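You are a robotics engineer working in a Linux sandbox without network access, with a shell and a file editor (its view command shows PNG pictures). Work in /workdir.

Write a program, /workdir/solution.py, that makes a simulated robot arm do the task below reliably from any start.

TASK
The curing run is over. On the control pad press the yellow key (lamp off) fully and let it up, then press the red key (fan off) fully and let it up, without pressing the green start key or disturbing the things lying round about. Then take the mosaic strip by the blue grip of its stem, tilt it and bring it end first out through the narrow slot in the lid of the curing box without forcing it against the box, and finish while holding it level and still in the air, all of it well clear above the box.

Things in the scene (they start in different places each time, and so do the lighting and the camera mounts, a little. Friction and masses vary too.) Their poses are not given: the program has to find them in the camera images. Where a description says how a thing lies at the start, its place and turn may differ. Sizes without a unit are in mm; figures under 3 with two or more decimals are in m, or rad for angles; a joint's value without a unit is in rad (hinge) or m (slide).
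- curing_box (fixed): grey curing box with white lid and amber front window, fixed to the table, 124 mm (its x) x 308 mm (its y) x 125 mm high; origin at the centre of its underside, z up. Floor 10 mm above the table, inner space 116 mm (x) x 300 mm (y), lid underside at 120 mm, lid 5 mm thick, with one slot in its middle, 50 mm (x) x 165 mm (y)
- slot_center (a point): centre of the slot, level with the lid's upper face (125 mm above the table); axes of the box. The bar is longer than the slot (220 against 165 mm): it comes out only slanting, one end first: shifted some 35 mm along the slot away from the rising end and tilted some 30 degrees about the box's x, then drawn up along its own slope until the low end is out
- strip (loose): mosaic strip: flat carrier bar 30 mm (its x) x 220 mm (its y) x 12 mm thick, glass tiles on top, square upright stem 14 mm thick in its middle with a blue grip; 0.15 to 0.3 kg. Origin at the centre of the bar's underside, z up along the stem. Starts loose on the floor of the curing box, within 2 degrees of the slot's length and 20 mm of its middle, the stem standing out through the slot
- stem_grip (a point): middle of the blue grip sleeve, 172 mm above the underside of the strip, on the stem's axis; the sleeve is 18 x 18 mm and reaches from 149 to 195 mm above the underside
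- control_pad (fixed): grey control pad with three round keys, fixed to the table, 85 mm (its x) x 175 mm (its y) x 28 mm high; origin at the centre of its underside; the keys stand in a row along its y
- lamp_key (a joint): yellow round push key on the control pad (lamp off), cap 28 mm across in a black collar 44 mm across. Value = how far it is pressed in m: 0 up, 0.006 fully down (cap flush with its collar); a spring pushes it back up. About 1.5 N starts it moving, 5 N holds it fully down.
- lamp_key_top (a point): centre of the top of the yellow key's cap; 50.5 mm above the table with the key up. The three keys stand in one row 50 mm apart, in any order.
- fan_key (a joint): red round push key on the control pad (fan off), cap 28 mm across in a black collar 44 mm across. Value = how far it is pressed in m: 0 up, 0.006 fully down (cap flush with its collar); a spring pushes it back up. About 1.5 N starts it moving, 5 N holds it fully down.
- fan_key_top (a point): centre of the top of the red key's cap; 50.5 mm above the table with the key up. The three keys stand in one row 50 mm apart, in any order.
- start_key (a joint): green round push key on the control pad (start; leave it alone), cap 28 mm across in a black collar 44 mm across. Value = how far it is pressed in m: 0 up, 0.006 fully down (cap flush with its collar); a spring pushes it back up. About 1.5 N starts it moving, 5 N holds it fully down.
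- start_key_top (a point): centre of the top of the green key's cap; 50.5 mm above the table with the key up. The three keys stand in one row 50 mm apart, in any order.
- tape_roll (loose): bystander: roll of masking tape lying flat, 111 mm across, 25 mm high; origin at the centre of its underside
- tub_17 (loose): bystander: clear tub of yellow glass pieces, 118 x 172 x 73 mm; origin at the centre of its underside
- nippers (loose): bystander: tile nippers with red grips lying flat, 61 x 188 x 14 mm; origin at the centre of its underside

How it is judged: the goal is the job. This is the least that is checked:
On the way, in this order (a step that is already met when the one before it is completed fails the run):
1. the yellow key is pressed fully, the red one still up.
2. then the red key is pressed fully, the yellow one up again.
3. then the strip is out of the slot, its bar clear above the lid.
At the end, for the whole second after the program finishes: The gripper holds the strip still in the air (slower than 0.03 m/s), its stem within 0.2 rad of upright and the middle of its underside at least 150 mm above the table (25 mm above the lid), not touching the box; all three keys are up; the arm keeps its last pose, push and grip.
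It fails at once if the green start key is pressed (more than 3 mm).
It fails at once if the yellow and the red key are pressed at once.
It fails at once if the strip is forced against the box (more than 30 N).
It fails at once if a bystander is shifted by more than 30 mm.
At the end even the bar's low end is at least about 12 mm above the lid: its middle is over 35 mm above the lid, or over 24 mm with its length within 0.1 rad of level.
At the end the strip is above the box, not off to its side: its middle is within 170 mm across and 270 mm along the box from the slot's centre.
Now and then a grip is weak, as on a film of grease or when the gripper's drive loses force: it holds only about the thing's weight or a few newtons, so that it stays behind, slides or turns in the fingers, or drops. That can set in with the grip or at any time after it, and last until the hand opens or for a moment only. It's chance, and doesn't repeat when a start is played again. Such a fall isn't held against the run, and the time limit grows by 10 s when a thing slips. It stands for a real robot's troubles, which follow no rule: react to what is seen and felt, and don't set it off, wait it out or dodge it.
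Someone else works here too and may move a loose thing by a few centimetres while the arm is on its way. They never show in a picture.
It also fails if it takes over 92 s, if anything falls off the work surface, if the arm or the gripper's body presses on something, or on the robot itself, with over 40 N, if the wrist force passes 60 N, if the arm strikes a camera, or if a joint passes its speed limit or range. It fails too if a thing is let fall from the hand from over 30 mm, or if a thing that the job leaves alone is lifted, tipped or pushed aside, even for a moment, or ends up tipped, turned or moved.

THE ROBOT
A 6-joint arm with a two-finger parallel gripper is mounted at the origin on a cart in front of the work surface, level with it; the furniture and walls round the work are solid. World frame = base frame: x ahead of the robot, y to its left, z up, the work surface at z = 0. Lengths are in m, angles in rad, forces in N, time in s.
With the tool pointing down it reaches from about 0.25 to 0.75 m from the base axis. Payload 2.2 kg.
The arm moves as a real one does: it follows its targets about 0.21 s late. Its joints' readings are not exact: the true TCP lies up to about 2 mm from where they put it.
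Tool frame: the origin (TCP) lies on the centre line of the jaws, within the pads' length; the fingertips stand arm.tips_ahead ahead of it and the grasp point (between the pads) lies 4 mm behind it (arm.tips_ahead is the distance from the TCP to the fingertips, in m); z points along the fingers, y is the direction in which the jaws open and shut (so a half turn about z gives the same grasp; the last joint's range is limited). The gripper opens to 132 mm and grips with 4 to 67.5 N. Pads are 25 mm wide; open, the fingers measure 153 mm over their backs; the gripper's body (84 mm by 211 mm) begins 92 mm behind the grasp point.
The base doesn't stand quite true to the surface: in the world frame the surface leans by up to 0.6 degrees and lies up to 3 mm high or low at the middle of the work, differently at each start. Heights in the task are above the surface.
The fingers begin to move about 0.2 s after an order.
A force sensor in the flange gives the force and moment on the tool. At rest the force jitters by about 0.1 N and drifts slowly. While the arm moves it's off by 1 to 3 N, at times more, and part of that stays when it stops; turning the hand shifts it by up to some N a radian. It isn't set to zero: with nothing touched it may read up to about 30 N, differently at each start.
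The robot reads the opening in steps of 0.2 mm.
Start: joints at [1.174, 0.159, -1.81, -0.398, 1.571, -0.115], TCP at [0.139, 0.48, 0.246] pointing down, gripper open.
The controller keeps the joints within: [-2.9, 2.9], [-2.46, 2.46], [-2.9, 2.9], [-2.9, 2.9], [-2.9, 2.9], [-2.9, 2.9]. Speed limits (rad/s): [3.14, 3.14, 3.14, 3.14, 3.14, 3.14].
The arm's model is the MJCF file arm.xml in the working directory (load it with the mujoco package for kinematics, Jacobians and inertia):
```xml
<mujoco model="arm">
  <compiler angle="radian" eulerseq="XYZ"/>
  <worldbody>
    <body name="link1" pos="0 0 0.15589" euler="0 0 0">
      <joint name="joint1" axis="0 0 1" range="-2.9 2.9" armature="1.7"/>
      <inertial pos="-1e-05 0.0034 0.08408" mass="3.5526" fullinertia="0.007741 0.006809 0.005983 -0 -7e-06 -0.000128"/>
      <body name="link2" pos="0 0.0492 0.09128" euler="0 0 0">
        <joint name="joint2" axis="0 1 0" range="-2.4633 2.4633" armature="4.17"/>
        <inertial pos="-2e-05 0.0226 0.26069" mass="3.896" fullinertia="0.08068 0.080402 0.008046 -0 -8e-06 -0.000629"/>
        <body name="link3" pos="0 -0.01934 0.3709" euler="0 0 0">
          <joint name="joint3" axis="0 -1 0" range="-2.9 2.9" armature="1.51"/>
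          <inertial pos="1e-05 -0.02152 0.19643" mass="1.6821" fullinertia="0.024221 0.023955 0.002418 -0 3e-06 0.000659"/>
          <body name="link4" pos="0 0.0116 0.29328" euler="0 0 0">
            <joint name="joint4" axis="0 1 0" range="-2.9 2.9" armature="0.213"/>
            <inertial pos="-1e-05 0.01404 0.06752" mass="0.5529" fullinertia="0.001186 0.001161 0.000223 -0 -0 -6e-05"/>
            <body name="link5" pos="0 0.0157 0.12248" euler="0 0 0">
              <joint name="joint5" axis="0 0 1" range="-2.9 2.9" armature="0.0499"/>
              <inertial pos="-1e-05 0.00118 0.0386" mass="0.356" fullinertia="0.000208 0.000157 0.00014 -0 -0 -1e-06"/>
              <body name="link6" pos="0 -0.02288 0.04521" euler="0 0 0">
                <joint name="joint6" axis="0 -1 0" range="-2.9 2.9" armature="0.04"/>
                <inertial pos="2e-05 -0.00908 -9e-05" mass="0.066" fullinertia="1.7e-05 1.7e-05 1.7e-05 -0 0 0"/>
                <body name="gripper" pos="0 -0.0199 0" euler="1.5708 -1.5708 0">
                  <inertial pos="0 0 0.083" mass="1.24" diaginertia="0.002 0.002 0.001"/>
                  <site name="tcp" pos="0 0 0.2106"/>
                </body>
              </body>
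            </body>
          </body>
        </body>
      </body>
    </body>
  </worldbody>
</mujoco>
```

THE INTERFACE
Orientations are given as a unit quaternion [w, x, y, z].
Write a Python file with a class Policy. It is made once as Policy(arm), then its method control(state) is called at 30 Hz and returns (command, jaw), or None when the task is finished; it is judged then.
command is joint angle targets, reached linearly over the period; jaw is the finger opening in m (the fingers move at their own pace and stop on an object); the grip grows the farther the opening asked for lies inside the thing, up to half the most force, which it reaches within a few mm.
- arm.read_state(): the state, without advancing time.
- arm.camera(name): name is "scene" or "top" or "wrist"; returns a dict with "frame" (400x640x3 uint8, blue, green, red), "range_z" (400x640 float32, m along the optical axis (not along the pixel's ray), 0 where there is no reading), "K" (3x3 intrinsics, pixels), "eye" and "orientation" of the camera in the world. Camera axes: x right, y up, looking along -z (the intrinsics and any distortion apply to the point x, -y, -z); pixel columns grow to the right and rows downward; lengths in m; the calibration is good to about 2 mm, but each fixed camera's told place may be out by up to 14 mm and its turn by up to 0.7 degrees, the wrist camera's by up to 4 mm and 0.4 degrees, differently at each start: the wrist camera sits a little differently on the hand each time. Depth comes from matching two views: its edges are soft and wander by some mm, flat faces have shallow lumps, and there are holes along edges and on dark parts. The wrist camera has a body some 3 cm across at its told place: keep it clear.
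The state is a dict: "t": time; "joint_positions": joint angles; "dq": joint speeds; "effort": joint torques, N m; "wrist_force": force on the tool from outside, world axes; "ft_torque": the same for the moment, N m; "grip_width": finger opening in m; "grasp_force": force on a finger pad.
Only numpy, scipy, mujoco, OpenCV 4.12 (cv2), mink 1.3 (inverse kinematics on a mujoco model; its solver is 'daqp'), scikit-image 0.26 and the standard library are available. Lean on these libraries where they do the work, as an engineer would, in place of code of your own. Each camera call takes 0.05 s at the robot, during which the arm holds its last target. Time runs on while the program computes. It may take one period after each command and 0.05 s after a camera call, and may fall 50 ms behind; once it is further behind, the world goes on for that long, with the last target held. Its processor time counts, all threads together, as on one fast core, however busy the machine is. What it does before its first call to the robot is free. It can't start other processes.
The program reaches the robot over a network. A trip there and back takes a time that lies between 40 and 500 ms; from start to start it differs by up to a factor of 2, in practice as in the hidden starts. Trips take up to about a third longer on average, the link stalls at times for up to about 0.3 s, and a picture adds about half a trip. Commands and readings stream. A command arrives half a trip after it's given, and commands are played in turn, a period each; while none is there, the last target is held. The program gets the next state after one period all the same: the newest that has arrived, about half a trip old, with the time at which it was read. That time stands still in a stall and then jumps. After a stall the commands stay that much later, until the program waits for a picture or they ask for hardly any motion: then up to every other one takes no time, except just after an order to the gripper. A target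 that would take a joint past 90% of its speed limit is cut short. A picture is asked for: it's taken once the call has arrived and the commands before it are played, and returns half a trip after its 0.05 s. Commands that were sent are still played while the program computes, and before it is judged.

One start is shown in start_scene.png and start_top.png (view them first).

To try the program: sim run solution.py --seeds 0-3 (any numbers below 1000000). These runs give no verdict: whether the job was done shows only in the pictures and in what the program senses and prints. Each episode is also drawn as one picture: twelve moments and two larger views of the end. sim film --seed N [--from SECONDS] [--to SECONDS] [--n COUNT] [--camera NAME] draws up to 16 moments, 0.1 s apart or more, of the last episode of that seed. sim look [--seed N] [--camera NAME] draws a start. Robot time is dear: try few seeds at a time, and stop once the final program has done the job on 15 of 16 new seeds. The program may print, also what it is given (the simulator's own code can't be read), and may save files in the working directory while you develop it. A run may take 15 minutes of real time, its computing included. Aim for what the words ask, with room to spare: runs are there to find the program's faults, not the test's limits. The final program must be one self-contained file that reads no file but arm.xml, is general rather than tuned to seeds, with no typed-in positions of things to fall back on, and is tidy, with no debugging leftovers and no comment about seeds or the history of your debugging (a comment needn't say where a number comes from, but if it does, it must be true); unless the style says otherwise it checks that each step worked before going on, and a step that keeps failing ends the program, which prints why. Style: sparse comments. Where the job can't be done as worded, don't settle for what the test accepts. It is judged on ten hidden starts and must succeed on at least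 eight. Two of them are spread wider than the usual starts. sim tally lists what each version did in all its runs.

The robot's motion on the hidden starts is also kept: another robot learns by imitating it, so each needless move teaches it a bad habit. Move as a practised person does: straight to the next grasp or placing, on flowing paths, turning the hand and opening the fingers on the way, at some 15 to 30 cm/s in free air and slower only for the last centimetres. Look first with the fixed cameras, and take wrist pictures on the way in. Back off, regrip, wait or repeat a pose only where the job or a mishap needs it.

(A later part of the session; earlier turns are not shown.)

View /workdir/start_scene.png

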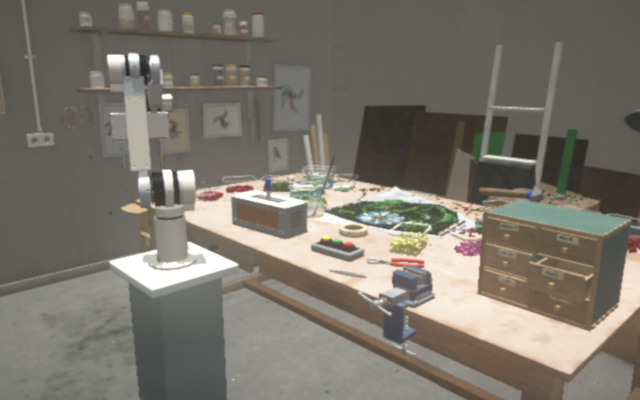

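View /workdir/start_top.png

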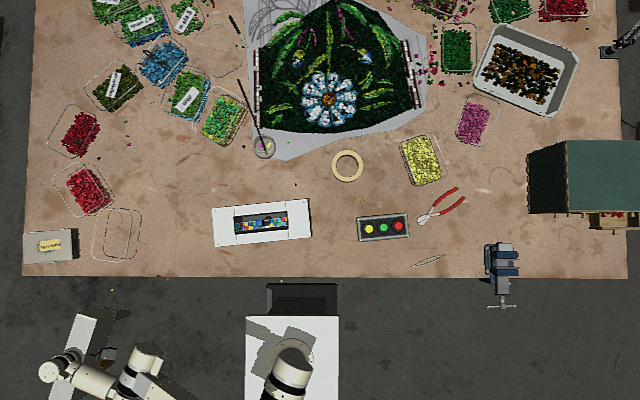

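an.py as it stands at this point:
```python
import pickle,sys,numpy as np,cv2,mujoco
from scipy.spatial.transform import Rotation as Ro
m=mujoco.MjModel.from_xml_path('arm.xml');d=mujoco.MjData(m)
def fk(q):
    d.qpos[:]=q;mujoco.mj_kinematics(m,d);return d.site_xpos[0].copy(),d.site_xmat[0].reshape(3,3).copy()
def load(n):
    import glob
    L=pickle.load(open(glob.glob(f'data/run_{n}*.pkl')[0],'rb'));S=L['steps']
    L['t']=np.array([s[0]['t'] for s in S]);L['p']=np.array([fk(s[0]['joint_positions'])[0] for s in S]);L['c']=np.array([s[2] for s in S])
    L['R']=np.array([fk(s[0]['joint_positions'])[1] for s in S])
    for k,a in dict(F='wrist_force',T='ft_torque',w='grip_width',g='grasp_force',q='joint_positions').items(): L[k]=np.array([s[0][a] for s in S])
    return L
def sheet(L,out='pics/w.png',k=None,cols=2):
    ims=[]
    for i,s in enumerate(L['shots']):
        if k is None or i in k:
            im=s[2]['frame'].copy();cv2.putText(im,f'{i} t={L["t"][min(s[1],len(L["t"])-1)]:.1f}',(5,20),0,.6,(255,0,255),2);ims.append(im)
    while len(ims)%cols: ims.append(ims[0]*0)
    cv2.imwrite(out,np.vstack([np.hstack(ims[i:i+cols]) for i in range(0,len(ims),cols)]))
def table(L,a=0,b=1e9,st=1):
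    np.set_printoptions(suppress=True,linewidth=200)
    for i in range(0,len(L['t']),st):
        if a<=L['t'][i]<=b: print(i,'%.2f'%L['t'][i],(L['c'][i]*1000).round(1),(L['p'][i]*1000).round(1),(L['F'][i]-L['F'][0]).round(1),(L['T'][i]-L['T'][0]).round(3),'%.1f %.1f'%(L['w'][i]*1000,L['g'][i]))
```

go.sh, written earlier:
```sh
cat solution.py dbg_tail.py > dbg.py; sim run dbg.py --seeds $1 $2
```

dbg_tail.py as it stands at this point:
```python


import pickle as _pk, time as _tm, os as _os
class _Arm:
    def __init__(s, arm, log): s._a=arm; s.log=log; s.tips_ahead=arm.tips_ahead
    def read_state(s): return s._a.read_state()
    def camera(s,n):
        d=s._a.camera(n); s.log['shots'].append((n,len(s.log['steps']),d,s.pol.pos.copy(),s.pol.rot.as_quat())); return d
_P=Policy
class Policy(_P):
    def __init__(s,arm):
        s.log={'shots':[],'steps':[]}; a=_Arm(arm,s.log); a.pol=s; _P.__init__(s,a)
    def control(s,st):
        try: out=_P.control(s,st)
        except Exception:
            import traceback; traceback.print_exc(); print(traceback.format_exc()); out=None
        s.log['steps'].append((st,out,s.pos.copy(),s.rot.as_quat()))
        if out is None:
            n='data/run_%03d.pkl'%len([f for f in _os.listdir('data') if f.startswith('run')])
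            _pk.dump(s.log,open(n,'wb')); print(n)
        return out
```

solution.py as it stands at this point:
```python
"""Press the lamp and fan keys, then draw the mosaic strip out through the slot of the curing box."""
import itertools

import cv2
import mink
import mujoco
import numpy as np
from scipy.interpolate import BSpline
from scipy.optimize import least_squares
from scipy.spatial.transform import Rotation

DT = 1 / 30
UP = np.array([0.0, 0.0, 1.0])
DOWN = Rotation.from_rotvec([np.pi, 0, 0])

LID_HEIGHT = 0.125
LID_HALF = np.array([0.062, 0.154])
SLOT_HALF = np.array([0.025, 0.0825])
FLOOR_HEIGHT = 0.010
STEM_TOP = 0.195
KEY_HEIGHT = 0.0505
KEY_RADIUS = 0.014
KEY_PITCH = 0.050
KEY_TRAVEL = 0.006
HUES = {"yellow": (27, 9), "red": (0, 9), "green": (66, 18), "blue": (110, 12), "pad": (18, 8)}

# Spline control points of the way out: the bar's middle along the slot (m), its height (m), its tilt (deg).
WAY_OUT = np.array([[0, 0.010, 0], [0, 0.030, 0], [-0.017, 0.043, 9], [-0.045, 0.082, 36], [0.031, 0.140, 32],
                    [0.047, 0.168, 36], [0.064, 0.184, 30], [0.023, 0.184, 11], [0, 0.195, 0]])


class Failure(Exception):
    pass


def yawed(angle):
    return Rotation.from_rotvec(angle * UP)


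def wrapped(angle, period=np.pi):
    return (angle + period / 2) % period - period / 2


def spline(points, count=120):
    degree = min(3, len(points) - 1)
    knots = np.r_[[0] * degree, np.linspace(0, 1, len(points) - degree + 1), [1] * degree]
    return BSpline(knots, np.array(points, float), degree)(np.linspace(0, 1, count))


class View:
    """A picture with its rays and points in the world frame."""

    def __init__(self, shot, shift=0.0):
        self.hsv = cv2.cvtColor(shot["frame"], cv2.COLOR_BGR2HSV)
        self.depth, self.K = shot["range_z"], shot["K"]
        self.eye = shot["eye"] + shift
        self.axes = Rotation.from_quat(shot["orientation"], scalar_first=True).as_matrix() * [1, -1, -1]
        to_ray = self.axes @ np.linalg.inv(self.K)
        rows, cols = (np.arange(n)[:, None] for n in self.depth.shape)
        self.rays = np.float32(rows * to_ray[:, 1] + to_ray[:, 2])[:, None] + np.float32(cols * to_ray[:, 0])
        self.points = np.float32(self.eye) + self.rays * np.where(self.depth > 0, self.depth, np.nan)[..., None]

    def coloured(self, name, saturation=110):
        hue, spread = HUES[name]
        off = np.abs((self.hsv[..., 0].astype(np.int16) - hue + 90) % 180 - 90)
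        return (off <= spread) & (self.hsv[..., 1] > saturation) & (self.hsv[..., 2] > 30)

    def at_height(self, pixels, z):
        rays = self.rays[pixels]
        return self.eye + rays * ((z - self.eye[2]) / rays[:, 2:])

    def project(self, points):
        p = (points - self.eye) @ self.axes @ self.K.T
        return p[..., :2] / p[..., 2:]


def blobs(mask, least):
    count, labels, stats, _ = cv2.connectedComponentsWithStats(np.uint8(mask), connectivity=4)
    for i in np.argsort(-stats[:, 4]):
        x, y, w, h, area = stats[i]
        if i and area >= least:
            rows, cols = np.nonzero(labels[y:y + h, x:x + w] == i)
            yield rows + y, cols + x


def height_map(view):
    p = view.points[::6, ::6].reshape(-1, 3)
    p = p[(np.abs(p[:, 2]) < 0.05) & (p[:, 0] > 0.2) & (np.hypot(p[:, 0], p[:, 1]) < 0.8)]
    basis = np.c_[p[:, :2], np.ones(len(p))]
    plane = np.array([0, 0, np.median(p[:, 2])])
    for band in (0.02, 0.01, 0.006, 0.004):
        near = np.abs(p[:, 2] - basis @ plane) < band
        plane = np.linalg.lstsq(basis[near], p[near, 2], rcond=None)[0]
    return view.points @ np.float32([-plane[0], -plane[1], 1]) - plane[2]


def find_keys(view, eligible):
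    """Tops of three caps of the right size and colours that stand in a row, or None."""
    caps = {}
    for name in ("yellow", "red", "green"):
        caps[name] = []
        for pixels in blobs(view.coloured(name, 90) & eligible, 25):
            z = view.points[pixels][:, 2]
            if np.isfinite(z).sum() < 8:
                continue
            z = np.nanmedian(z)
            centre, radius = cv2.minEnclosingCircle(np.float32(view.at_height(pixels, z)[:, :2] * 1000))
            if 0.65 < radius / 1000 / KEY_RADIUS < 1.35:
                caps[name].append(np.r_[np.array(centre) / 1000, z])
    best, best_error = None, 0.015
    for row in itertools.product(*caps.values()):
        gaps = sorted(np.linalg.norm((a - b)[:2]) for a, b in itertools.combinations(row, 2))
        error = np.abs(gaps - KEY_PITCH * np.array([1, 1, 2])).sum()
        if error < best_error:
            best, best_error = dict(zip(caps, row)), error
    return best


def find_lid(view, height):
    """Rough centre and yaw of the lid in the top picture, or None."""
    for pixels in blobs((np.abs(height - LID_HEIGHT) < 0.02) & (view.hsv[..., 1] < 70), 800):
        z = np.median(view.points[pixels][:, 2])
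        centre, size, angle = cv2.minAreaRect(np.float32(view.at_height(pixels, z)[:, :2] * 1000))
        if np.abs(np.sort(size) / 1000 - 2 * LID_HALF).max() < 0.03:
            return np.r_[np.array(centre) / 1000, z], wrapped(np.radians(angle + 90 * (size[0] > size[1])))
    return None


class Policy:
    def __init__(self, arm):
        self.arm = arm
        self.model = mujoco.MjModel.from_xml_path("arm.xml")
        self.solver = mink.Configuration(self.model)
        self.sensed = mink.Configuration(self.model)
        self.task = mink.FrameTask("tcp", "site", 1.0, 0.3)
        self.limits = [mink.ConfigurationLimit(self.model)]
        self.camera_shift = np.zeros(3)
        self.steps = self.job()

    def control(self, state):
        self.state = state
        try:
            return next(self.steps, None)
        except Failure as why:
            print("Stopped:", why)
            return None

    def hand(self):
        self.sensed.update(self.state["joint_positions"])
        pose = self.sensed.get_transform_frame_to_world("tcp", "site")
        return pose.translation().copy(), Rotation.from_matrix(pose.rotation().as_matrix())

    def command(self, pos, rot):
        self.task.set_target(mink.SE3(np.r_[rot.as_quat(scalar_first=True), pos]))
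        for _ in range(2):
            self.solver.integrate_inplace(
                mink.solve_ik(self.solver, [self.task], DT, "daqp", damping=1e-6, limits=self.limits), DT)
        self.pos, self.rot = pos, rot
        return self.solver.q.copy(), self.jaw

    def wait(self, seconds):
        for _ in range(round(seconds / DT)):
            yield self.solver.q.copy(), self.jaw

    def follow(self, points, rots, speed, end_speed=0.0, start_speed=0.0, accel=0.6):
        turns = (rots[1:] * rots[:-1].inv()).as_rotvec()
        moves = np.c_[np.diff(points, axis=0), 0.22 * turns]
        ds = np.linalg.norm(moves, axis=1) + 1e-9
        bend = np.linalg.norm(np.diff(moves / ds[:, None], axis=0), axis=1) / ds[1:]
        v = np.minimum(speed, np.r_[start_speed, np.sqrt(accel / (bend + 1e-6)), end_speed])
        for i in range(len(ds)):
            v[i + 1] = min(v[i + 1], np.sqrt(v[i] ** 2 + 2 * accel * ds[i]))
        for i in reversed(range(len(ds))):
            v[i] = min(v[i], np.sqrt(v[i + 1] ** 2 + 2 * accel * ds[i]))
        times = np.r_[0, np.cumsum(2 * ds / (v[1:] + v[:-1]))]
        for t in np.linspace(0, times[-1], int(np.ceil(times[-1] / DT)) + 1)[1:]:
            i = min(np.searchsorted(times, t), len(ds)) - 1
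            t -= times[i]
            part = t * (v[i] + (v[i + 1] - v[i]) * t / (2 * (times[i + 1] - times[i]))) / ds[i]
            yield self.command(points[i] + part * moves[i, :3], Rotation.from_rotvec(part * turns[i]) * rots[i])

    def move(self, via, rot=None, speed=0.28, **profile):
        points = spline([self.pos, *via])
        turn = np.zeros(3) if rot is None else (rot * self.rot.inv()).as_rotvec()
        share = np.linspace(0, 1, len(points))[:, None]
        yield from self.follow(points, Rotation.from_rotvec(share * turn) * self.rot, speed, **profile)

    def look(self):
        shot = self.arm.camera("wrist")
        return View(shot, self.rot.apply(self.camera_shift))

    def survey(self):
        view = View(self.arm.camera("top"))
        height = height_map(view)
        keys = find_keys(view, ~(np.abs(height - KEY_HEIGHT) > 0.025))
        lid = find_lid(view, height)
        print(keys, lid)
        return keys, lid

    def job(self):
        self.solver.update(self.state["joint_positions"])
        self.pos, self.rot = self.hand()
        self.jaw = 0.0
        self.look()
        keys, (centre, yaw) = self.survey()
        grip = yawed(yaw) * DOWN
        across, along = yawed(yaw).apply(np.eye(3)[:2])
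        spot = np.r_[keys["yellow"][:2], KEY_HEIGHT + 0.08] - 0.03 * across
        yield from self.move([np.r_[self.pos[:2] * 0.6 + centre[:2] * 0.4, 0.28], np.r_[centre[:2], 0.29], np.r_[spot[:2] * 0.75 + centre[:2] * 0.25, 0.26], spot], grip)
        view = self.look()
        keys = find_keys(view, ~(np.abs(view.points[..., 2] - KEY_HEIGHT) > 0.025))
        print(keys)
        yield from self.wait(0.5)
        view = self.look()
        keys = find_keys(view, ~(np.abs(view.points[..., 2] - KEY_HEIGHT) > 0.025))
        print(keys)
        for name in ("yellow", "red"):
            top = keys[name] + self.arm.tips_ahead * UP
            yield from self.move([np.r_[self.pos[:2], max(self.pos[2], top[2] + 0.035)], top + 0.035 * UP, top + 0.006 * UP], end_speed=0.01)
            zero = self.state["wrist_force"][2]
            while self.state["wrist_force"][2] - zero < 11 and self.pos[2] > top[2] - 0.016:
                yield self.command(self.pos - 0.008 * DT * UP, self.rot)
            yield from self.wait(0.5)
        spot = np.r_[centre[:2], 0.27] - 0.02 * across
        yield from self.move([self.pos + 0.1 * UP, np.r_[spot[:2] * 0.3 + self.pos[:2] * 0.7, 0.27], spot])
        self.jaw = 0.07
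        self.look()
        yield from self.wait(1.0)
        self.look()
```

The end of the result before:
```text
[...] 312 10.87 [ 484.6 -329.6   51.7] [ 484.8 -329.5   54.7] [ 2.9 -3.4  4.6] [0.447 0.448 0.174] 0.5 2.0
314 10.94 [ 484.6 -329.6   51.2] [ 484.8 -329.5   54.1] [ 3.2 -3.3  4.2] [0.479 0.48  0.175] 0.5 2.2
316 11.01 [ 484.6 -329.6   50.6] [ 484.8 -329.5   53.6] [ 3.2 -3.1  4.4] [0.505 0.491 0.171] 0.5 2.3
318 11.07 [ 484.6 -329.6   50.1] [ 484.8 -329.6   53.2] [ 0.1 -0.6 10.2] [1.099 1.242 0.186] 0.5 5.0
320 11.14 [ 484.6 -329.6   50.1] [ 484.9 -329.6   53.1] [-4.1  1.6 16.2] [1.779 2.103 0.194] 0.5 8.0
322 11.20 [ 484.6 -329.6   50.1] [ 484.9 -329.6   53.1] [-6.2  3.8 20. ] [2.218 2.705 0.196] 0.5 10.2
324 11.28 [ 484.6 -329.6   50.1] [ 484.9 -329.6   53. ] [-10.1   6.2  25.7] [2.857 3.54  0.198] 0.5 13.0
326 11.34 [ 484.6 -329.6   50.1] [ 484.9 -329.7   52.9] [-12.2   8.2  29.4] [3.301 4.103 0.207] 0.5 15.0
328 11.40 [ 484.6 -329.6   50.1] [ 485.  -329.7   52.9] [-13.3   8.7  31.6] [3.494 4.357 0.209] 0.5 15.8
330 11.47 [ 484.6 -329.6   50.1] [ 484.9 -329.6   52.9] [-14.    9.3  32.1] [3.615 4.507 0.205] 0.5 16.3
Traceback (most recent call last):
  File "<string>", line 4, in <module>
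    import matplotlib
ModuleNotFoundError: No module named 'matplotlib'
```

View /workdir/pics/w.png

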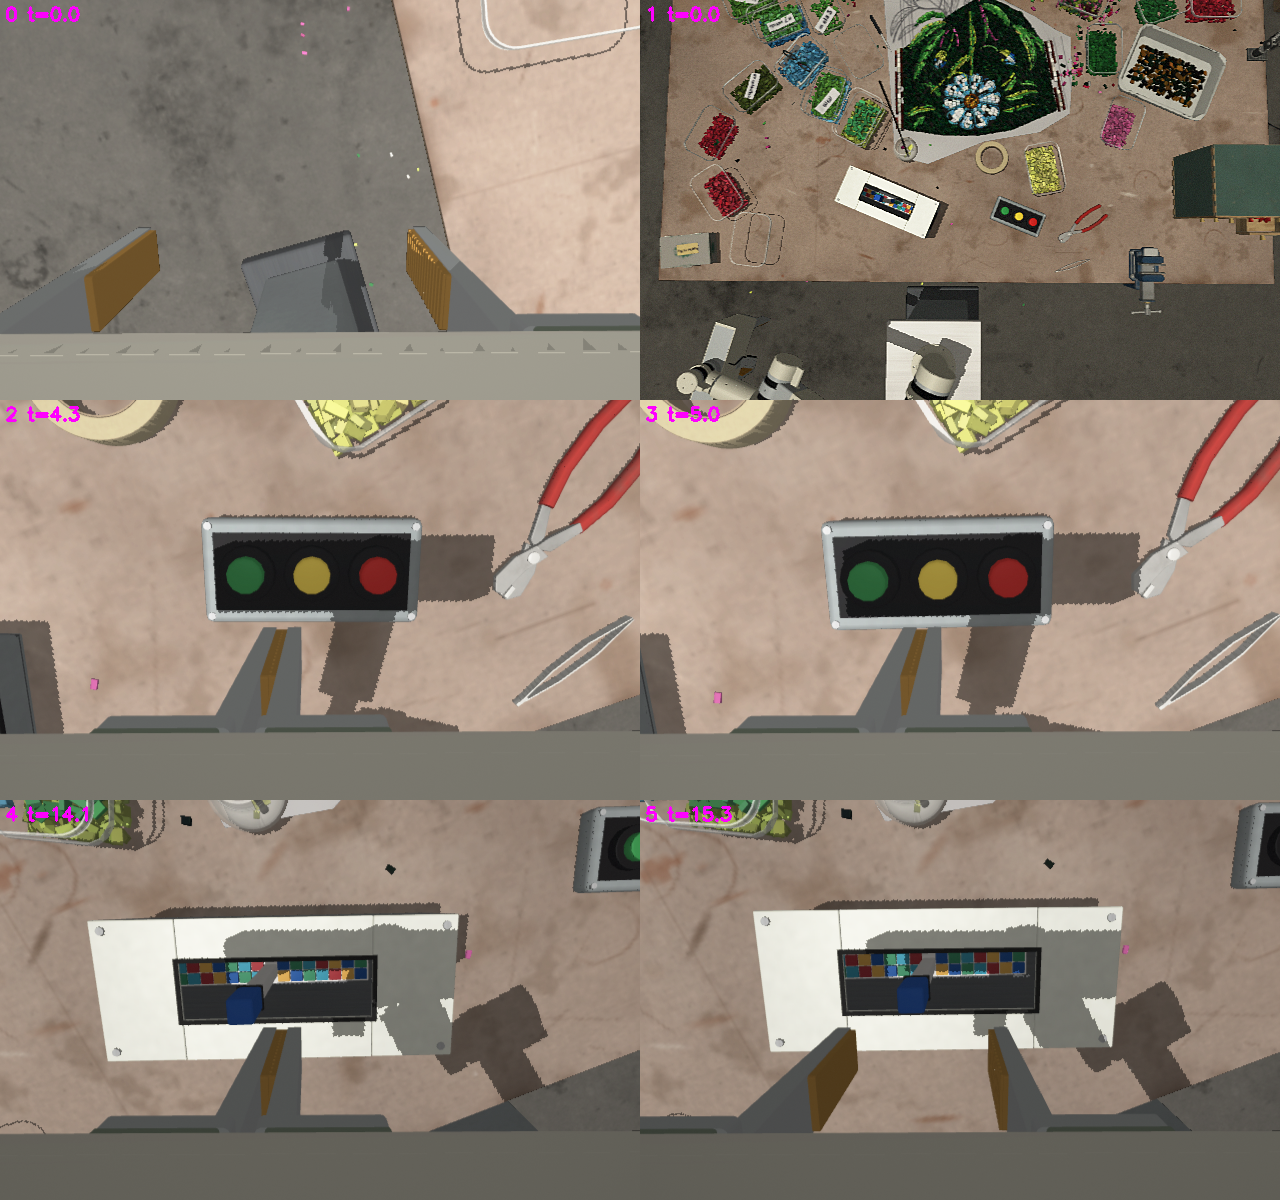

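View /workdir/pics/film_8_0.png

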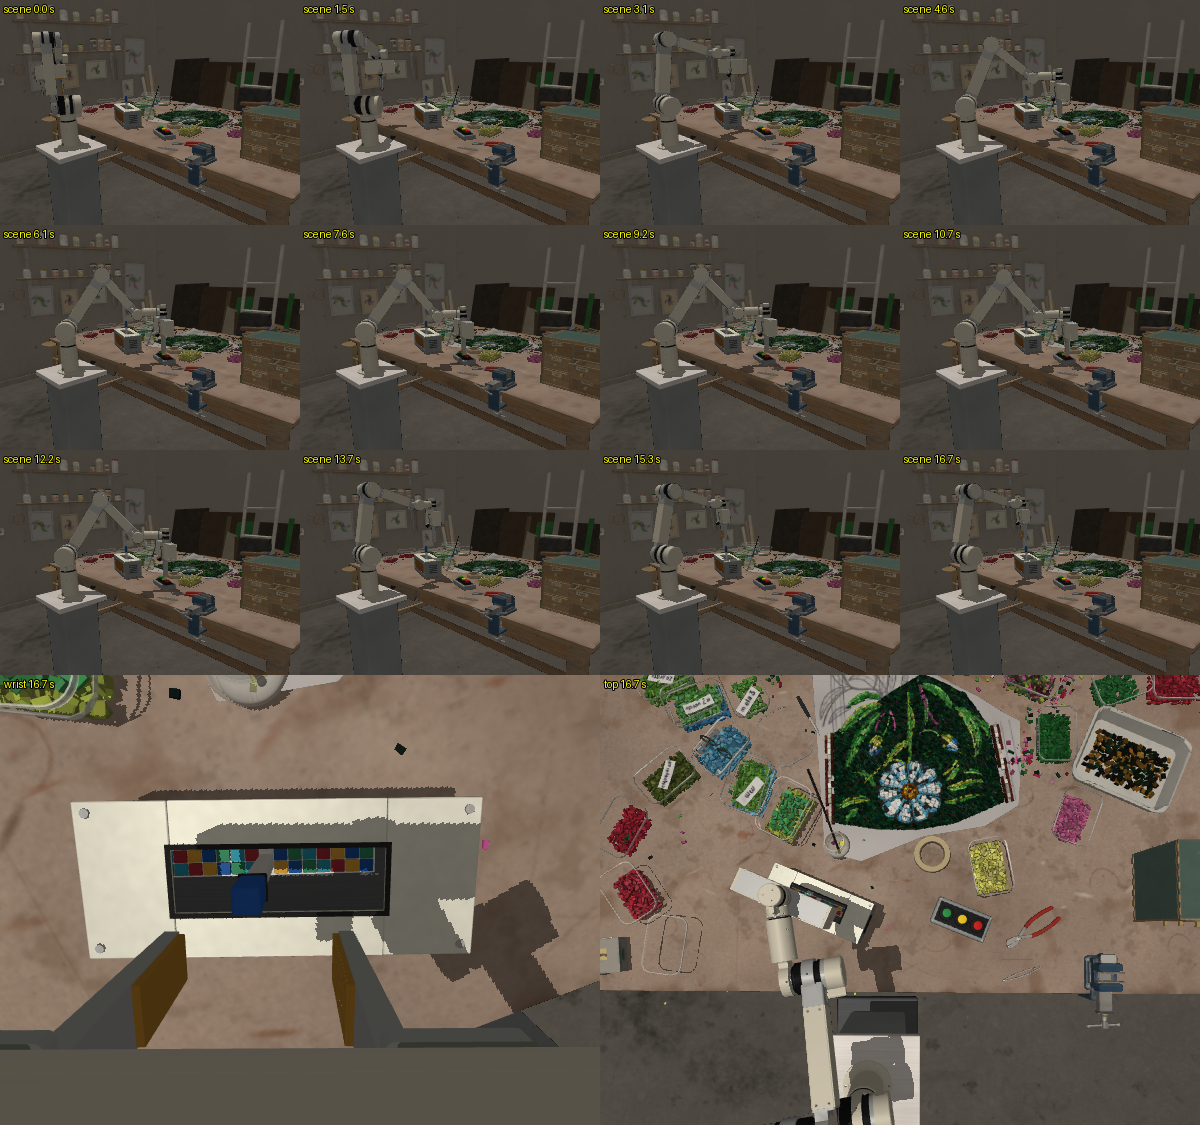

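```bash
cd /workdir; cat > v2.py <<'E'
from an import *
from solution import *
rows=[]
for n in ('000','001'):
    L=load(n);v=View(L['shots'][4][2]);z=v.points[...,2]
    im=cv2.applyColorMap(np.nan_to_num(np.clip(z/.22*255,0,255)).astype('u1'),cv2.COLORMAP_TURBO);im[np.isnan(z)]=0
    f=L['shots'][4][2]['frame'];sl=np.s_[120:250,150:420]
    rows.append(np.hstack([cv2.resize(a[sl],None,fx=3,fy=3,interpolation=0) for a in (f,im)]))
    for k in (4,5):
        v=View(L['shots'][k][2]);z=v.points[...,2];print(find_lid(v,z))
        b=v.coloured('blue')&(z>.15);print(np.percentile(z[b],[10,50,70,90,99]),np.median(v.hsv[b],0),v.hsv[b].min(0),v.hsv[b].max(0))
cv2.imwrite('pics/w.png',np.vstack(rows))
E
python v2.py
```

View /workdir/pics/w.png

```text
(array([0.54554498, 0.14259796, 0.12921086]), np.float64(-0.3857010933023233))
[0.17447321 0.20745245 0.20898475 0.20978487 0.21054257] [109. 190.  87.] [107 121  38] [112 199  91]
(array([0.54515631, 0.14275198, 0.12915941]), np.float64(-0.3875848802993902))
[0.17889673 0.20792834 0.20894153 0.20972534 0.21057862] [109. 191.  87.] [109 114  38] [112 201  90]
(array([0.56457343, 0.14194099, 0.12538567]), np.float64(-0.20546061441268648))
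[0.1936398  0.20464709 0.20521469 0.20592314 0.20656397] [110. 159. 168.] [109 111  86] [112 166 176]
(array([0.56490857, 0.14192572, 0.1254513 ]), np.float64(-0.21101516949826493))
[0.19830792 0.20491382 0.20535194 0.20598619 0.20668165] [110. 149. 175.] [110 123 121] [111 154 182]
```

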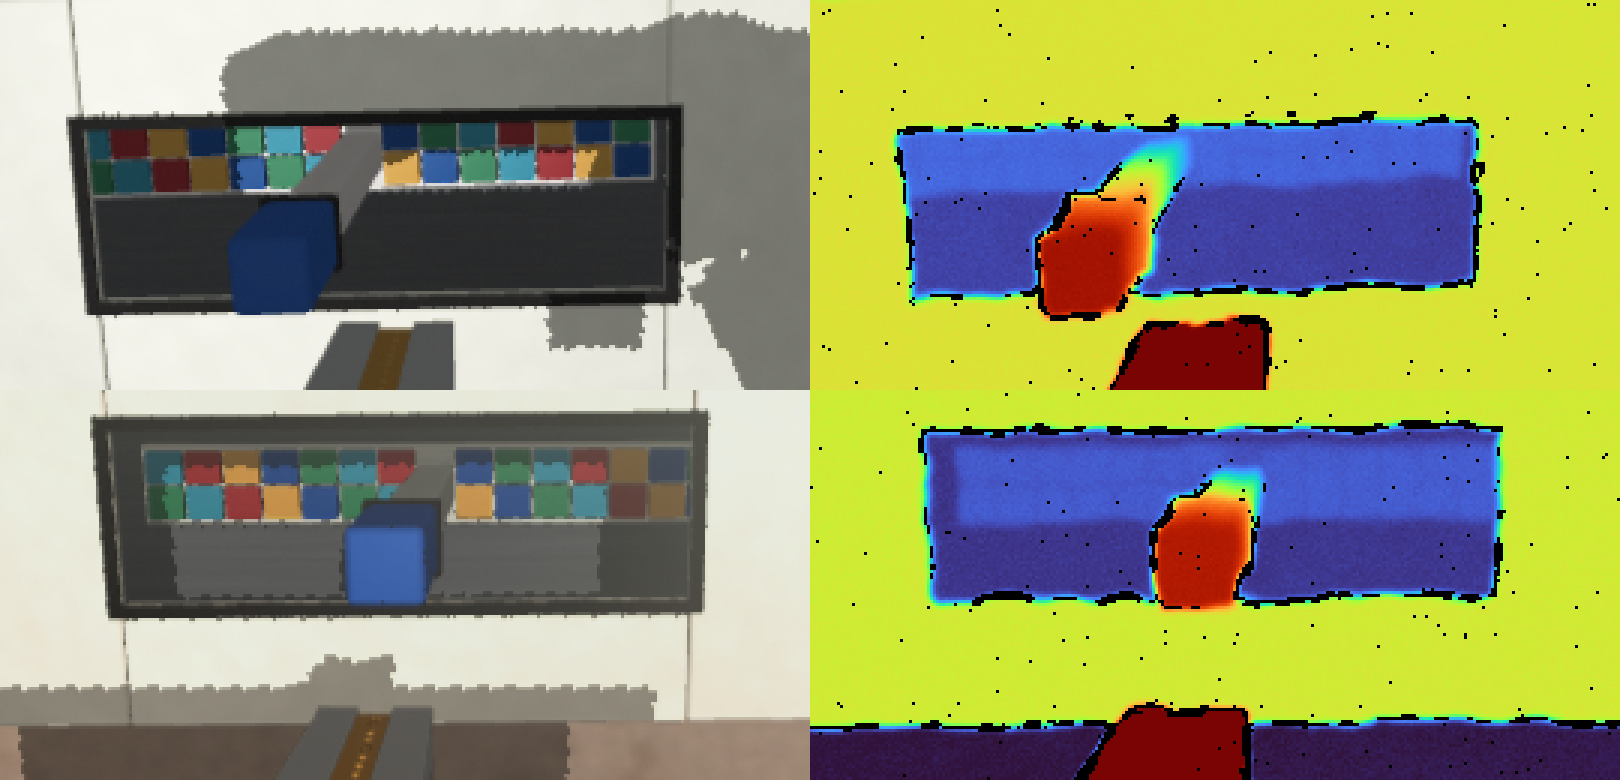

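```bash
cd /workdir; python - <<'E'
s=open('solution.py').read()
s=s.replace('''STEM_TOP = 0.195
''','''GRIP_WIDTH = 0.018
GRIP_MIDDLE = 0.172
HOLD_HEIGHT = 0.162
# Bar (with its tiles), stem and sleeve as boxes in the strip's frame.
PART_CENTRES = np.array([[0, 0, 0.007], [0, 0, 0.0815], [0, 0, GRIP_MIDDLE]])
PART_HALVES = np.array([[0.015, 0.110, 0.007], [0.007, 0.007, 0.0675], [0.009, 0.009, 0.023]])
CORNERS = np.array(list(itertools.product((-1, 1), repeat=3)))
''')
s=s.replace('''KEY_TRAVEL = 0.006
''','''KEY_TRAVEL = 0.006
OPEN = 0.10
SHUT = 0.008
''')
a=s.index('class Policy')
s=s[:a]+'''def find_slot(view, centre, yaw):
    """Pose of the slot, fitted to the edge where the white lid meets the slot's black rim, or None."""
    local = (view.points[::3, ::3].reshape(-1, 3) - centre) @ yawed(yaw).as_matrix()
    lid = local[(np.abs(local) < np.r_[LID_HALF, 0.008]).all(1)]
    if len(lid) < 300:
        return None
    centre = centre + np.median(lid[:, 2]) * UP
    share = np.linspace(-0.8, 0.8, 21)
    normals = np.repeat([[1, 0], [-1, 0], [0, 1], [0, -1]], len(share), axis=0)
    bases = (normals + np.abs(normals[:, ::-1]) * np.tile(share, 4)[:, None]) * SLOT_HALF
    reach = np.arange(0.016, -0.008, -0.0004)
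    probes = bases[:, None] + normals[:, None] * reach[:, None]
    pixels = np.float32(view.project(centre + probes @ yawed(yaw).as_matrix()[:, :2].T))
    value = cv2.remap(np.float32(view.hsv[..., 2]), pixels[..., 0], pixels[..., 1], cv2.INTER_LINEAR) + 10
    fall = np.log(value[:, :-4] / value[:, 4:])
    steep = fall > np.maximum(0.35, 0.6 * fall.max(1, keepdims=True))
    seen = steep.any(1)
    first = steep.argmax(1)
    # Shadow edges lie farther out than the rim, so the robust fit has to discard some probes.
    edges = probes[np.arange(len(probes)), first + 3][seen]
    normals = normals[seen]

    def misfit(x):
        moved = (edges - x[:2]) @ yawed(x[2]).as_matrix()[:2, :2]
        return (moved * normals).sum(1) - np.abs(normals) @ SLOT_HALF - x[3]

    fit = least_squares(misfit, [0, 0, 0, 0.003], loss="cauchy", f_scale=0.0007, x_scale=[1, 1, 10, 1])
    good = np.abs(fit.fun) < 0.0015
    print('slot', fit.x.round(4), good.sum(), len(good))
    if good.sum() < 40 or not -0.002 < fit.x[3] < 0.008:
        return None
    return Pose(centre + yawed(yaw).apply(np.r_[fit.x[:2], 0]), yawed(yaw + fit.x[2]))


def strip_distance(local):
    excess = np.abs(local[..., None, :] - PART_CENTRES) - PART_HALVES
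    return (np.linalg.norm(np.maximum(excess, 0), axis=-1) + np.minimum(excess.max(-1), 0)).min(-1)


def find_sleeve(view, slot):
    """Pixels of the blue grip, or None."""
    height = view.points[..., 2] - slot.pos[2]
    near = np.linalg.norm(view.points[..., :2] - slot.pos[:2], axis=-1) < 0.2
    raised = cv2.dilate(np.uint8(near & (height > 0.015)), np.ones((5, 5), np.uint8)) > 0
    return next(blobs(view.coloured("blue", 80) & raised, 100), None)


def loose_points(view, slot, hand):
    """Points that belong neither to the box, the table nor the hand."""
    points = view.points[::2, ::2].reshape(-1, 3)
    points = points[np.linalg.norm(points - slot.pos, axis=1) < 0.35]
    box, tool = slot.inv().apply(points), hand.inv().apply(points)
    on_box = (np.abs(box[:, :2]) < LID_HALF + 0.006).all(1) & (box[:, 2] < 0.006)
    in_slot = (np.abs(box[:, :2]) < SLOT_HALF - 0.004).all(1)
    inside = (np.abs(box[:, :2]) < LID_HALF - 0.012).all(1) & (box[:, 2] < -0.03)
    off_floor = box[:, 2] > FLOOR_HEIGHT + 0.007 - LID_HEIGHT
    on_hand = (tool[:, 2] < -0.07) | ((tool[:, 2] < 0.014) & (np.abs(tool[:, 1]) > hand.width / 2 - 0.002)
                                      & (np.abs(tool[:, 0]) < 0.025))
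    return points[(~on_box | in_slot | inside) & off_floor & ~on_hand]


def fit_strip(view, sleeve, points, guess, stiffness):
    """Pose of the strip from depth and the sleeve's outline; stiffness ties each turn to the guess."""
    local = guess.inv().apply(points)
    points = points[strip_distance(local) < 0.015]
    points = points[::len(points) // 500 + 1]
    angles = np.arange(12) * np.pi / 6
    sides = np.array([np.cos(angles), np.sin(angles)])
    outline = (np.c_[sleeve[1], sleeve[0]] @ sides).max(0) + 0.5
    corners = PART_CENTRES[2] + CORNERS * PART_HALVES[2]
    pixel = np.linalg.norm(guess.apply(PART_CENTRES[2]) - view.eye) / view.K[0, 0]
    pivot = Pose(PART_CENTRES[2])

    def pose(x):
        return guess @ pivot @ Pose(x[:3], Rotation.from_rotvec(x[3:] * 10)) @ pivot.inv()

    def misfit(x):
        strip = pose(x)
        return np.r_[strip_distance(strip.inv().apply(points)),
                     ((view.project(strip.apply(corners)) @ sides).max(0) - outline) * pixel]

    weights = np.r_[np.ones(len(points)), np.full(len(angles), 12.0)]
    x = np.zeros(6)
    for scale in (0.006, 0.004, 0.003, 0.002, 0.0015, 0.0015, 0.0015):
        error = misfit(x)
        slope = np.array([misfit(x + step) - error for step in 1e-4 * np.eye(6)]).T / 1e-4
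        weighted = slope.T * (weights / (1 + (error / scale) ** 2))
        tie = np.r_[0, 0, 0, stiffness]
        x -= np.linalg.solve(weighted @ slope + np.diag(tie + 0.5), weighted @ error + tie * x)
    error = misfit(x)
    print('fit', (x * 1000).round(1), len(points), (np.abs(error[:-12]) < 0.002).mean().round(2), (error[-12:] * 1000).round(1))
    return pose(x)


'''+s[a:]
s=s.replace('''class View:''','''class Pose:
    def __init__(self, pos, rot=Rotation.identity()):
        self.pos, self.rot = np.asarray(pos, float), rot

    def __matmul__(self, other):
        return Pose(self.apply(other.pos), self.rot * other.rot)

    def inv(self):
        return Pose(-self.rot.apply(self.pos, inverse=True), self.rot.inv())

    def apply(self, points):
        return self.pos + self.rot.apply(points)


class View:''')
a=s.index('    def look(self)')
s=s[:a]+'''    def look(self):
        shot = self.arm.camera("wrist")
        camera = Pose(shot["eye"], Rotation.from_quat(shot["orientation"], scalar_first=True))
        hand = camera @ self.mount.inv()
        view = View(shot, hand.rot.apply(self.camera_shift))
        view.hand = hand
        hand.width = self.state["grip_width"]
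        return view

    def calibrate(self):
        """Find the wrist camera's offset on the hand from the two finger pads that it sees."""
        shot = self.arm.camera("wrist")
        hand = Pose(self.pos, self.rot)
        self.mount = hand.inv() @ Pose(shot["eye"], Rotation.from_quat(shot["orientation"], scalar_first=True))
        view = View(shot)
        points = hand.inv().apply(view.points[view.coloured("pad", 100) & (view.depth > 0) & (view.depth < 0.25)])
        pads = [points[side * points[:, 1] > 0.05] for side in (-1, 1)]
        if min(map(len, pads)) > 500:
            seen = np.mean([[np.percentile(p[:, 0], 98), np.median(p[:, 1]), np.percentile(p[:, 2], 2)]
                            for p in pads], axis=0)
            self.camera_shift = np.clip([0.0115, 0, -0.0535] - seen, -0.005, 0.005)
        print('shift', self.camera_shift)

    def survey(self):
        for _ in range(3):
            view = View(self.arm.camera("top"))
            height = height_map(view)
            keys = find_keys(view, ~(np.abs(height - KEY_HEIGHT) > 0.025))
            lid = find_lid(view, height)
            if keys and lid:
                return keys, lid
        raise Failure("the top camera does not show the keys and the box")

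    def go_to_keys(self, rough, rot):
        back = -rot.apply([0.03, 0, 0])
        spot = np.r_[rough["yellow"][:2], KEY_HEIGHT + 0.105] + back
        way = spot - self.pos
        via = [np.r_[(self.pos + share * way)[:2], 0.27] for share in (0.45, 0.88)]
        for point in via:
            point[:2] *= max(1, 0.38 / np.hypot(*point[:2]))
        yield from self.move([*via, spot], rot, end_speed=0.08)
        for _ in range(3):
            view = self.look()
            keys = find_keys(view, ~(np.abs(view.points[..., 2] - KEY_HEIGHT) > 0.025))
            if keys:
                return keys
            yield from self.move([self.pos + back + 0.03 * UP])
        raise Failure("the wrist camera does not show the keys")

    def press(self, name, top, via, start_speed=0.0):
        """Push a key to its stop, which lies one stroke below the first touch."""
        top = top + self.arm.tips_ahead * UP
        yield from self.move([*via, top + 0.03 * UP, top + 0.006 * UP], start_speed=start_speed, end_speed=0.03)
        goal, touched, rest = top[2] - 0.004, False, []
        for _ in range(round(6 / DT)):
            z, finger = self.hand().pos[2], 2 * self.state["grasp_force"]
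            if not touched and finger < 0.5:
                rest = [*rest[-9:], self.state["wrist_force"][2]]
            push = max(finger, self.state["wrist_force"][2] - np.median(rest or self.state["wrist_force"][2]))
            if not touched and (finger > 0.8 or push > 3.5):
                touched, goal = True, z - KEY_TRAVEL - 0.0003
                print(name, 'touch', z - top[2])
            if touched and push > 7:
                print(name, 'down', z - top[2], self.pos[2] - top[2])
                yield from self.wait(0.1)
                return
            if self.pos[2] < top[2] - 0.018:
                break
            step = np.clip((self.pos[2] - goal) / DT, 0.002 if touched else 0.005, 0.03) * DT
            yield self.command(self.pos - step * UP, self.rot)
        raise Failure(f"the {name} key did not reach its stop")

    def job(self):
        self.solver.update(self.state["joint_positions"])
        self.pos, self.rot = self.hand().pos, self.hand().rot
        self.calibrate()
        rough, (centre, yaw) = self.survey()
        self.jaw = 0.0
        keys = yield from self.go_to_keys(rough, yawed(yaw) * DOWN)
        yield from self.press("yellow", keys["yellow"], [], start_speed=0.08)
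        yield from self.press("red", keys["red"], [self.pos + 0.04 * UP])
        centre = centre + keys["yellow"] - rough["yellow"]
        spot = np.r_[centre[:2], 0.28] - self.rot.apply([0.02, 0, 0])
        for command in self.move([self.pos + 0.1 * UP, np.r_[spot[:2] * 0.3 + self.pos[:2] * 0.7, 0.30], spot], end_speed=0.06):
            if self.pos[2] > 0.15:
                self.jaw = OPEN
            yield command
        view = self.look()
        slot = find_slot(view, *find_lid(view, view.points[..., 2]))
        sleeve = find_sleeve(view, slot)
        top = np.nanmedian(view.points[sleeve], axis=0)
        guess = Pose(np.r_[top[:2], slot.pos[2] - LID_HEIGHT + FLOOR_HEIGHT], slot.rot)
        strip = fit_strip(view, sleeve, loose_points(view, slot, view.hand), guess, [1e4, 1e4, 10])
        print('strip', (slot.inv() @ strip).pos.round(4), (slot.inv() @ strip).rot.as_rotvec().round(3))
        grasp = strip @ Pose(HOLD_HEIGHT * UP, DOWN)
        yield from self.move([grasp.pos + 0.07 * UP, grasp.pos + 0.04 * UP, grasp.pos], grasp.rot, speed=0.15, start_speed=0.06, accel=0.4)
        view = self.look()
        strip = fit_strip(view, find_sleeve(view, slot), loose_points(view, slot, view.hand), strip, [1e4, 1e4, 10])
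        print('strip', (slot.inv() @ strip).pos.round(4), (slot.inv() @ strip).rot.as_rotvec().round(3))
        self.jaw = SHUT
        for _ in range(60):
            yield from self.wait(DT)
            if self.state["grasp_force"] > 10:
                break
        held = Pose(self.pos, self.rot).inv() @ strip
        print('held', held.pos.round(4), (held.rot * DOWN).as_rotvec().round(3))
        held = Pose(held.pos * [1, 0, 1], DOWN)
        start = slot.inv() @ Pose(self.pos, self.rot) @ held
        side = 1 if start.pos[1] < 0 else -1
        plan = np.c_[np.zeros(len(WAY_OUT)), side * WAY_OUT[:, 0], WAY_OUT[:, 1] - LID_HEIGHT, side * np.radians(WAY_OUT[:, 2]), np.zeros((len(WAY_OUT), 2))]
        plan[0] = np.r_[start.pos, start.rot.as_rotvec()]
        plan[1, :2] = start.pos[:2] * [0.7, 1]
        plan[2, 1] += 0.3 * start.pos[1]
        plan = spline(plan)
        path = slot @ Pose(plan[:, :3], Rotation.from_rotvec(plan[:, 3:])) @ held.inv()
        yield from self.follow(path.pos, path.rot, 0.13, accel=0.35)
        yield from self.wait(0.3)
        view = self.look()
        sleeve = find_sleeve(view, slot)
        if sleeve is not None:
            strip = fit_strip(view, sleeve, loose_points(view, slot, view.hand), view.hand @ held, [1, 1, 1])
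            held = view.hand.inv() @ strip
            print('held', held.pos.round(4), (held.rot * DOWN).as_rotvec().round(3))
        print('end', self.state['grip_width'], self.state['grasp_force'])
'''
s=s.replace("return pose.translation().copy(), Rotation.from_matrix(pose.rotation().as_matrix())","return Pose(pose.translation().copy(), Rotation.from_matrix(pose.rotation().as_matrix()))")
open('solution.py','w').write(s)
t=open('dbg_tail.py').read()
t=t.replace("""n='data/run_%03d.pkl'%len([f for f in _os.listdir('data') if f.startswith('run')])""","""n='data/run_%06x.pkl'%(int.from_bytes(_os.urandom(3),'big'))""")
open('dbg_tail.py','w').write(t)
E
cat > t1.py <<'E'
from an import *
from solution import *
import time
for n in ('000','001'):
  L=load(n)
  for k in (4,5):
    t=time.time();s=L['shots'][k];view=View(s[2]);hand=Pose(L['p'][s[1]],Ro.from_quat(s[4]));hand.width=0
    slot=find_slot(view,*find_lid(view,view.points[...,2]));sl=find_sleeve(view,slot);top=np.nanmedian(view.points[sl],axis=0);t1=time.time()
    g=Pose(np.r_[top[:2],slot.pos[2]-.115],slot.rot)
    st=fit_strip(view,sl,loose_points(view,slot,hand),g,[1e4,1e4,10]);r=slot.inv()@st;print(slot.pos,slot.rot.as_rotvec(),r.pos,r.rot.as_rotvec(),t1-t,time.time()-t1)
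E
python t1.py
```

```text
slot [-0.0007 -0.0004  0.001   0.004 ] 84 84
fit [-3.   2.5 -1.9  0.  -0.   0.1] 406 0.79 [0.3 0.1 0.7 0.  1.1 0.8 0.6 1.  0.9 0.6 1.8 1.6]
[0.54469958 0.14249296 0.12924902] [-0.         -0.         -0.38465907] [ 0.00220918  0.01613602 -0.1169086 ] [ 4.69855461e-05 -4.67339384e-06  6.50141008e-04] 0.036982059478759766 0.00940394401550293
slot [-0.0002 -0.0004  0.0018  0.004 ] 84 84
fit [-3.1  1.5 -2.   0.   0.   0.3] 413 0.78 [ 0.3  0.3  0.6 -0.1  0.8  0.6  0.5  0.7  0.8  0.1  1.2  1.4]
[0.5448482  0.14244539 0.12918583] [-0.         -0.         -0.38578327] [ 0.0018362   0.01609502 -0.11704563] [4.90709285e-05 8.10402801e-06 2.55111032e-03] 0.025282859802246094 0.009260892868041992
slot [-0.0002  0.0002 -0.0009  0.0039] 84 84
fit [-2.4  1.  -1.8 -0.   0.   0.1] 458 0.82 [0.2 1.  0.9 0.4 0.6 0.6 0.4 0.7 1.2 0.8 1.7 1.4]
[0.5643984  0.14217127 0.12541825] [-0.         -0.         -0.20633496] [-0.00053544 -0.00272758 -0.1167935 ] [-2.47298038e-05  9.94359766e-06  1.25246405e-03] 0.023544788360595703 0.009194135665893555
slot [-0.0004  0.0002  0.0047  0.0038] 84 84
fit [-2.2 -0.  -1.9 -0.   0.  -0.3] 446 0.83 [0.3 1.1 1.2 0.6 1.2 1.  0.6 0.4 1.4 0.9 1.1 1. ]
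[0.56451937 0.14220993 0.12546256] [-0.         -0.         -0.20631957] [-0.0008381  -0.00268337 -0.1169003 ] [-2.67820731e-05  1.87500101e-05 -2.67543656e-03] 0.02405238151550293 0.009772062301635742
```

```bash
cd /workdir; sed -i 's/    corners = PART_CENTRES\[2\] + CORNERS \* PART_HALVES\[2\]/    corners = PART_CENTRES[2] + 0.002 * UP + CORNERS * (PART_HALVES[2] - [0.0005, 0.0005, 0.002])/' solution.py; python t1.py; sh go.sh 0-3
```

```text
slot [-0.0007 -0.0004  0.001   0.004 ] 84 84
fit [-2.9  2.4 -1.9  0.  -0.   0.3] 406 0.8 [-0.6 -0.6 -0.  -0.6  0.3 -0.  -0.   0.2  0.  -0.5  0.3  0.2]
[0.54469958 0.14249296 0.12924902] [-0.         -0.         -0.38465907] [ 0.00227864  0.01606467 -0.11686543] [ 4.21894294e-05 -1.39326285e-05  3.03456778e-03] 0.026253223419189453 0.008350372314453125
slot [-0.0002 -0.0004  0.0018  0.004 ] 84 84
fit [-3.   1.5 -2.   0.  -0.   0.5] 413 0.78 [-0.4 -0.4 -0.2 -0.7 -0.  -0.2 -0.1 -0.1 -0.1 -0.9 -0.   0.2]
[0.5448482  0.14244539 0.12918583] [-0.         -0.         -0.38578327] [ 0.00191203  0.01606604 -0.11700396] [ 4.39559622e-05 -2.19865222e-06  4.56854166e-03] 0.020958662033081055 0.008457183837890625
slot [-0.0002  0.0002 -0.0009  0.0039] 84 84
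fit [-2.4  1.1 -1.8 -0.   0.   0.3] 458 0.82 [-0.5  0.2  0.1 -0.1  0.  -0.  -0.  -0.1  0.3 -0.1  0.5  0.2]
[0.5643984  0.14217127 0.12541825] [-0.         -0.         -0.20633496] [-0.0005924  -0.00264727 -0.11676541] [-3.03693560e-05  1.06419498e-06  2.91035278e-03] 0.020384550094604492 0.008287906646728516
slot [-0.0004  0.0002  0.0047  0.0038] 84 84
fit [-2.1 -0.  -1.9 -0.   0.  -0.1] 446 0.83 [-0.2  0.3  0.4  0.1  0.4  0.3  0.  -0.2  0.5  0.1  0.2  0.2]
[0.56451937 0.14220993 0.12546256] [-0.         -0.         -0.20631957] [-0.0007833  -0.00268514 -0.11688082] [-2.67245107e-05  1.14603455e-05 -1.14916178e-03] 0.020693302154541016 0.008339881896972656
seed 0: ran (17.83 s)
  peaks (forces smoothed over 0.04 s; joint_speed as a share of its limit): {'wrist_N': 10.84, 'joint_speed': 0.38}
  printed:
    shift [ 0.00164934 -0.00168355  0.00157453]
    yellow touch 0.0007741633596370437
    yellow down -0.004925924554064452 -0.00652583664036295
    red touch 0.0006817203305534494
    red down -0.004760338750296987 -0.0066182796694465446
    slot [-0.     -0.0003  0.0022  0.004 ] 84 84
    fit [-2.6  3.3 -1.9  0.  -0.   0.2] 414 0.81 [-0.7 -0.5 -0.4 -0.9 -0.3 -0.1 -0.1  0.2 -1.5 -1.1  0.1  0.1]
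    strip [ 0.0023  0.0161 -0.1169] [ 0.    -0.     0.002]
    fit [-0.2 -0.5  0.4  0.  -0.   0.3] 395 0.86 [-0.8 -0.1 -0.1 -0.5  0.2  0.6 -0.3 -0.1  0.2  0.1  0.4  0.2]
    strip [ 0.0021  0.0156 -0.1165] [ 0.    -0.     0.005]
    held [-0.0002  0.0005  0.1616] [ 0.     0.    -0.003]
    fit [-0.3  0.6 -0.8  0.7  0.5  0.2] 436 0.87 [ 0.5  0.5 -0.  -0.5 -0.1  0.3  0.3  0.3  0.3 -0.2  0.3  0.5]
    held [-0.0014 -0.0018  0.1623] [ 0.007 -0.005 -0.002]
    end 0.017925 33.73990774154663
    data/run_ce34a1.pkl
seed 1: ran (17.36 s)
  peaks (forces smoothed over 0.04 s; joint_speed as a share of its limit): {'wrist_N': 17.61, 'joint_speed': 0.23}
  printed:
    shift [0.00080642 0.00216186 0.00163873]
    yellow touch -0.00023676857532619472
    yellow down -0.005557347502909225 -0.007670101908659521
    red touch -0.0002181202689530634
    red down -0.0058245142586945894 -0.007100000000000002
    slot [-0.0004  0.0004  0.0005  0.0038] 84 84
    fit [-3.1  2.3 -1.8 -0.   0.   0.2] 427 0.81 [-0.4 -0.2  0.4  0.3  0.5  0.2 -0.2 -0.1  0.1 -0.   0.4  0.2]
    strip [-0.0008 -0.0026 -0.1168] [-0.     0.     0.002]
    fit [ 0.1  0.1  0.  -0.   0.   0. ] 402 0.9 [-0.6  0.4  0.6 -0.2  0.4  0.3 -0.4  0.3  0.6 -0.2  0.4  0.1]
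    strip [-0.0007 -0.0025 -0.1168] [-0.     0.     0.002]
    held [ 1.00e-04 -1.00e-04  1.62e-01] [-0. -0. -0.]
    fit [-0.1  0.6 -0.4 -0.3  1.7 -0.4] 431 0.9 [ 0.6  1.2  0.3 -0.7  0.3  0.7  0.5  0.5  0.4 -0.2  0.3  0.6]
    held [-2.900e-03 -1.000e-04  1.623e-01] [-0.003 -0.017  0.004]
    end 0.017925 33.73644411563873
    data/run_fad309.pkl
seed 2: ran (17.36 s)
  peaks (forces smoothed over 0.04 s; joint_speed as a share of its limit): {'wrist_N': 18.78, 'joint_speed': 0.39}
  printed:
    shift [ 2.30478192e-03 -1.12821740e-03 -9.22739839e-05]
    yellow touch 0.0004884186499271373
    yellow down -0.005240748564535096 -0.006678248016739524
    red touch 3.788734599425442e-05
    red down -0.005094928541257253 -0.0067287793206724095
    slot [-0.0005  0.0005  0.001   0.0037] 84 84
    fit [-2.6  2.9 -2.2 -0.   0.  -0.2] 443 0.82 [ 0.2  0.  -0.4 -0.6 -0.2 -0.4 -0.6 -0.5 -3.  -2.6 -0.1 -0.2]
    strip [ 0.0002  0.0091 -0.1172] [-0.     0.    -0.002]
    fit [ 0.1 -0.1  0.6  0.  -0.  -0. ] 419 0.84 [-0.5  0.3  0.1 -0.5  0.2  0.3 -0.1  0.3  0.2 -0.3  0.5  0.2]
    strip [ 0.0003  0.009  -0.1166] [ 0.    -0.    -0.002]
    held [1.000e-04 1.000e-04 1.614e-01] [0. 0. 0.]
    fit [-0.4  0.6 -0.5 -0.2  0.2 -1.6] 433 0.87 [ 0.2  0.7  0.1 -0.6  0.1  0.6  0.2  0.4  0.5 -0.1  0.3  0.3]
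    held [-0.0007 -0.0003  0.1619] [-0.002 -0.002  0.016]
    end 0.017925 33.73537302017212
    data/run_4bb8e1.pkl
seed 3: ran (17.26 s)
  peaks (forces smoothed over 0.04 s; joint_speed as a share of its limit): {'wrist_N': 13.73, 'joint_speed': 0.24}
  printed:
    shift [-0.00057301 -0.00063134  0.00208344]
    yellow touch 0.0015827179310941644
    yellow down -0.004472770386820944 -0.005850615402239162
    red touch 0.001532396083706207
    red down -0.004205177296254352 -0.005500937249627122
    slot [-0.0004  0.0002 -0.0021  0.0041] 80 84
    fit [-2.2  2.1 -2.1 -0.  -0.  -0.2] 432 0.78 [-0.7 -0.4 -0.7 -1.5 -0.6 -0.5 -0.   0.1 -2.6 -1.7  0.1 -0. ]
    strip [-0.0027 -0.0025 -0.1171] [-0.    -0.    -0.002]
    fit [-0.2 -0.   0.4 -0.  -0.   0.4] 405 0.79 [-0.6  0.  -0.3 -1.1 -0.2 -0.  -0.3  0.   0.2  0.1  0.4  0.1]
    strip [-0.0029 -0.0025 -0.1166] [-0.    -0.     0.001]
    held [-0.0002  0.      0.1616] [-0.     0.    -0.004]
    fit [-0.4  0.9 -0.4  0.  -0.5 -1.4] 442 0.84 [ 0.2  0.3 -0.3 -1.  -0.2  0.3  0.1  0.4  0.3  0.1  0.3  0.5]
    held [ 1.00e-04 -9.00e-04  1.62e-01] [0.    0.005 0.014]
    end 0.017925 33.74371111392975
    data/run_45b6e8.pkl
seed 0 drawn, picture: /workdir/pics/film_12_0.png
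seed 1 drawn, picture: /workdir/pics/film_12_1.png
seed 2 drawn, picture: /workdir/pics/film_12_2.png
seed 3 drawn, picture: /workdir/pics/film_12_3.png
4 run
```

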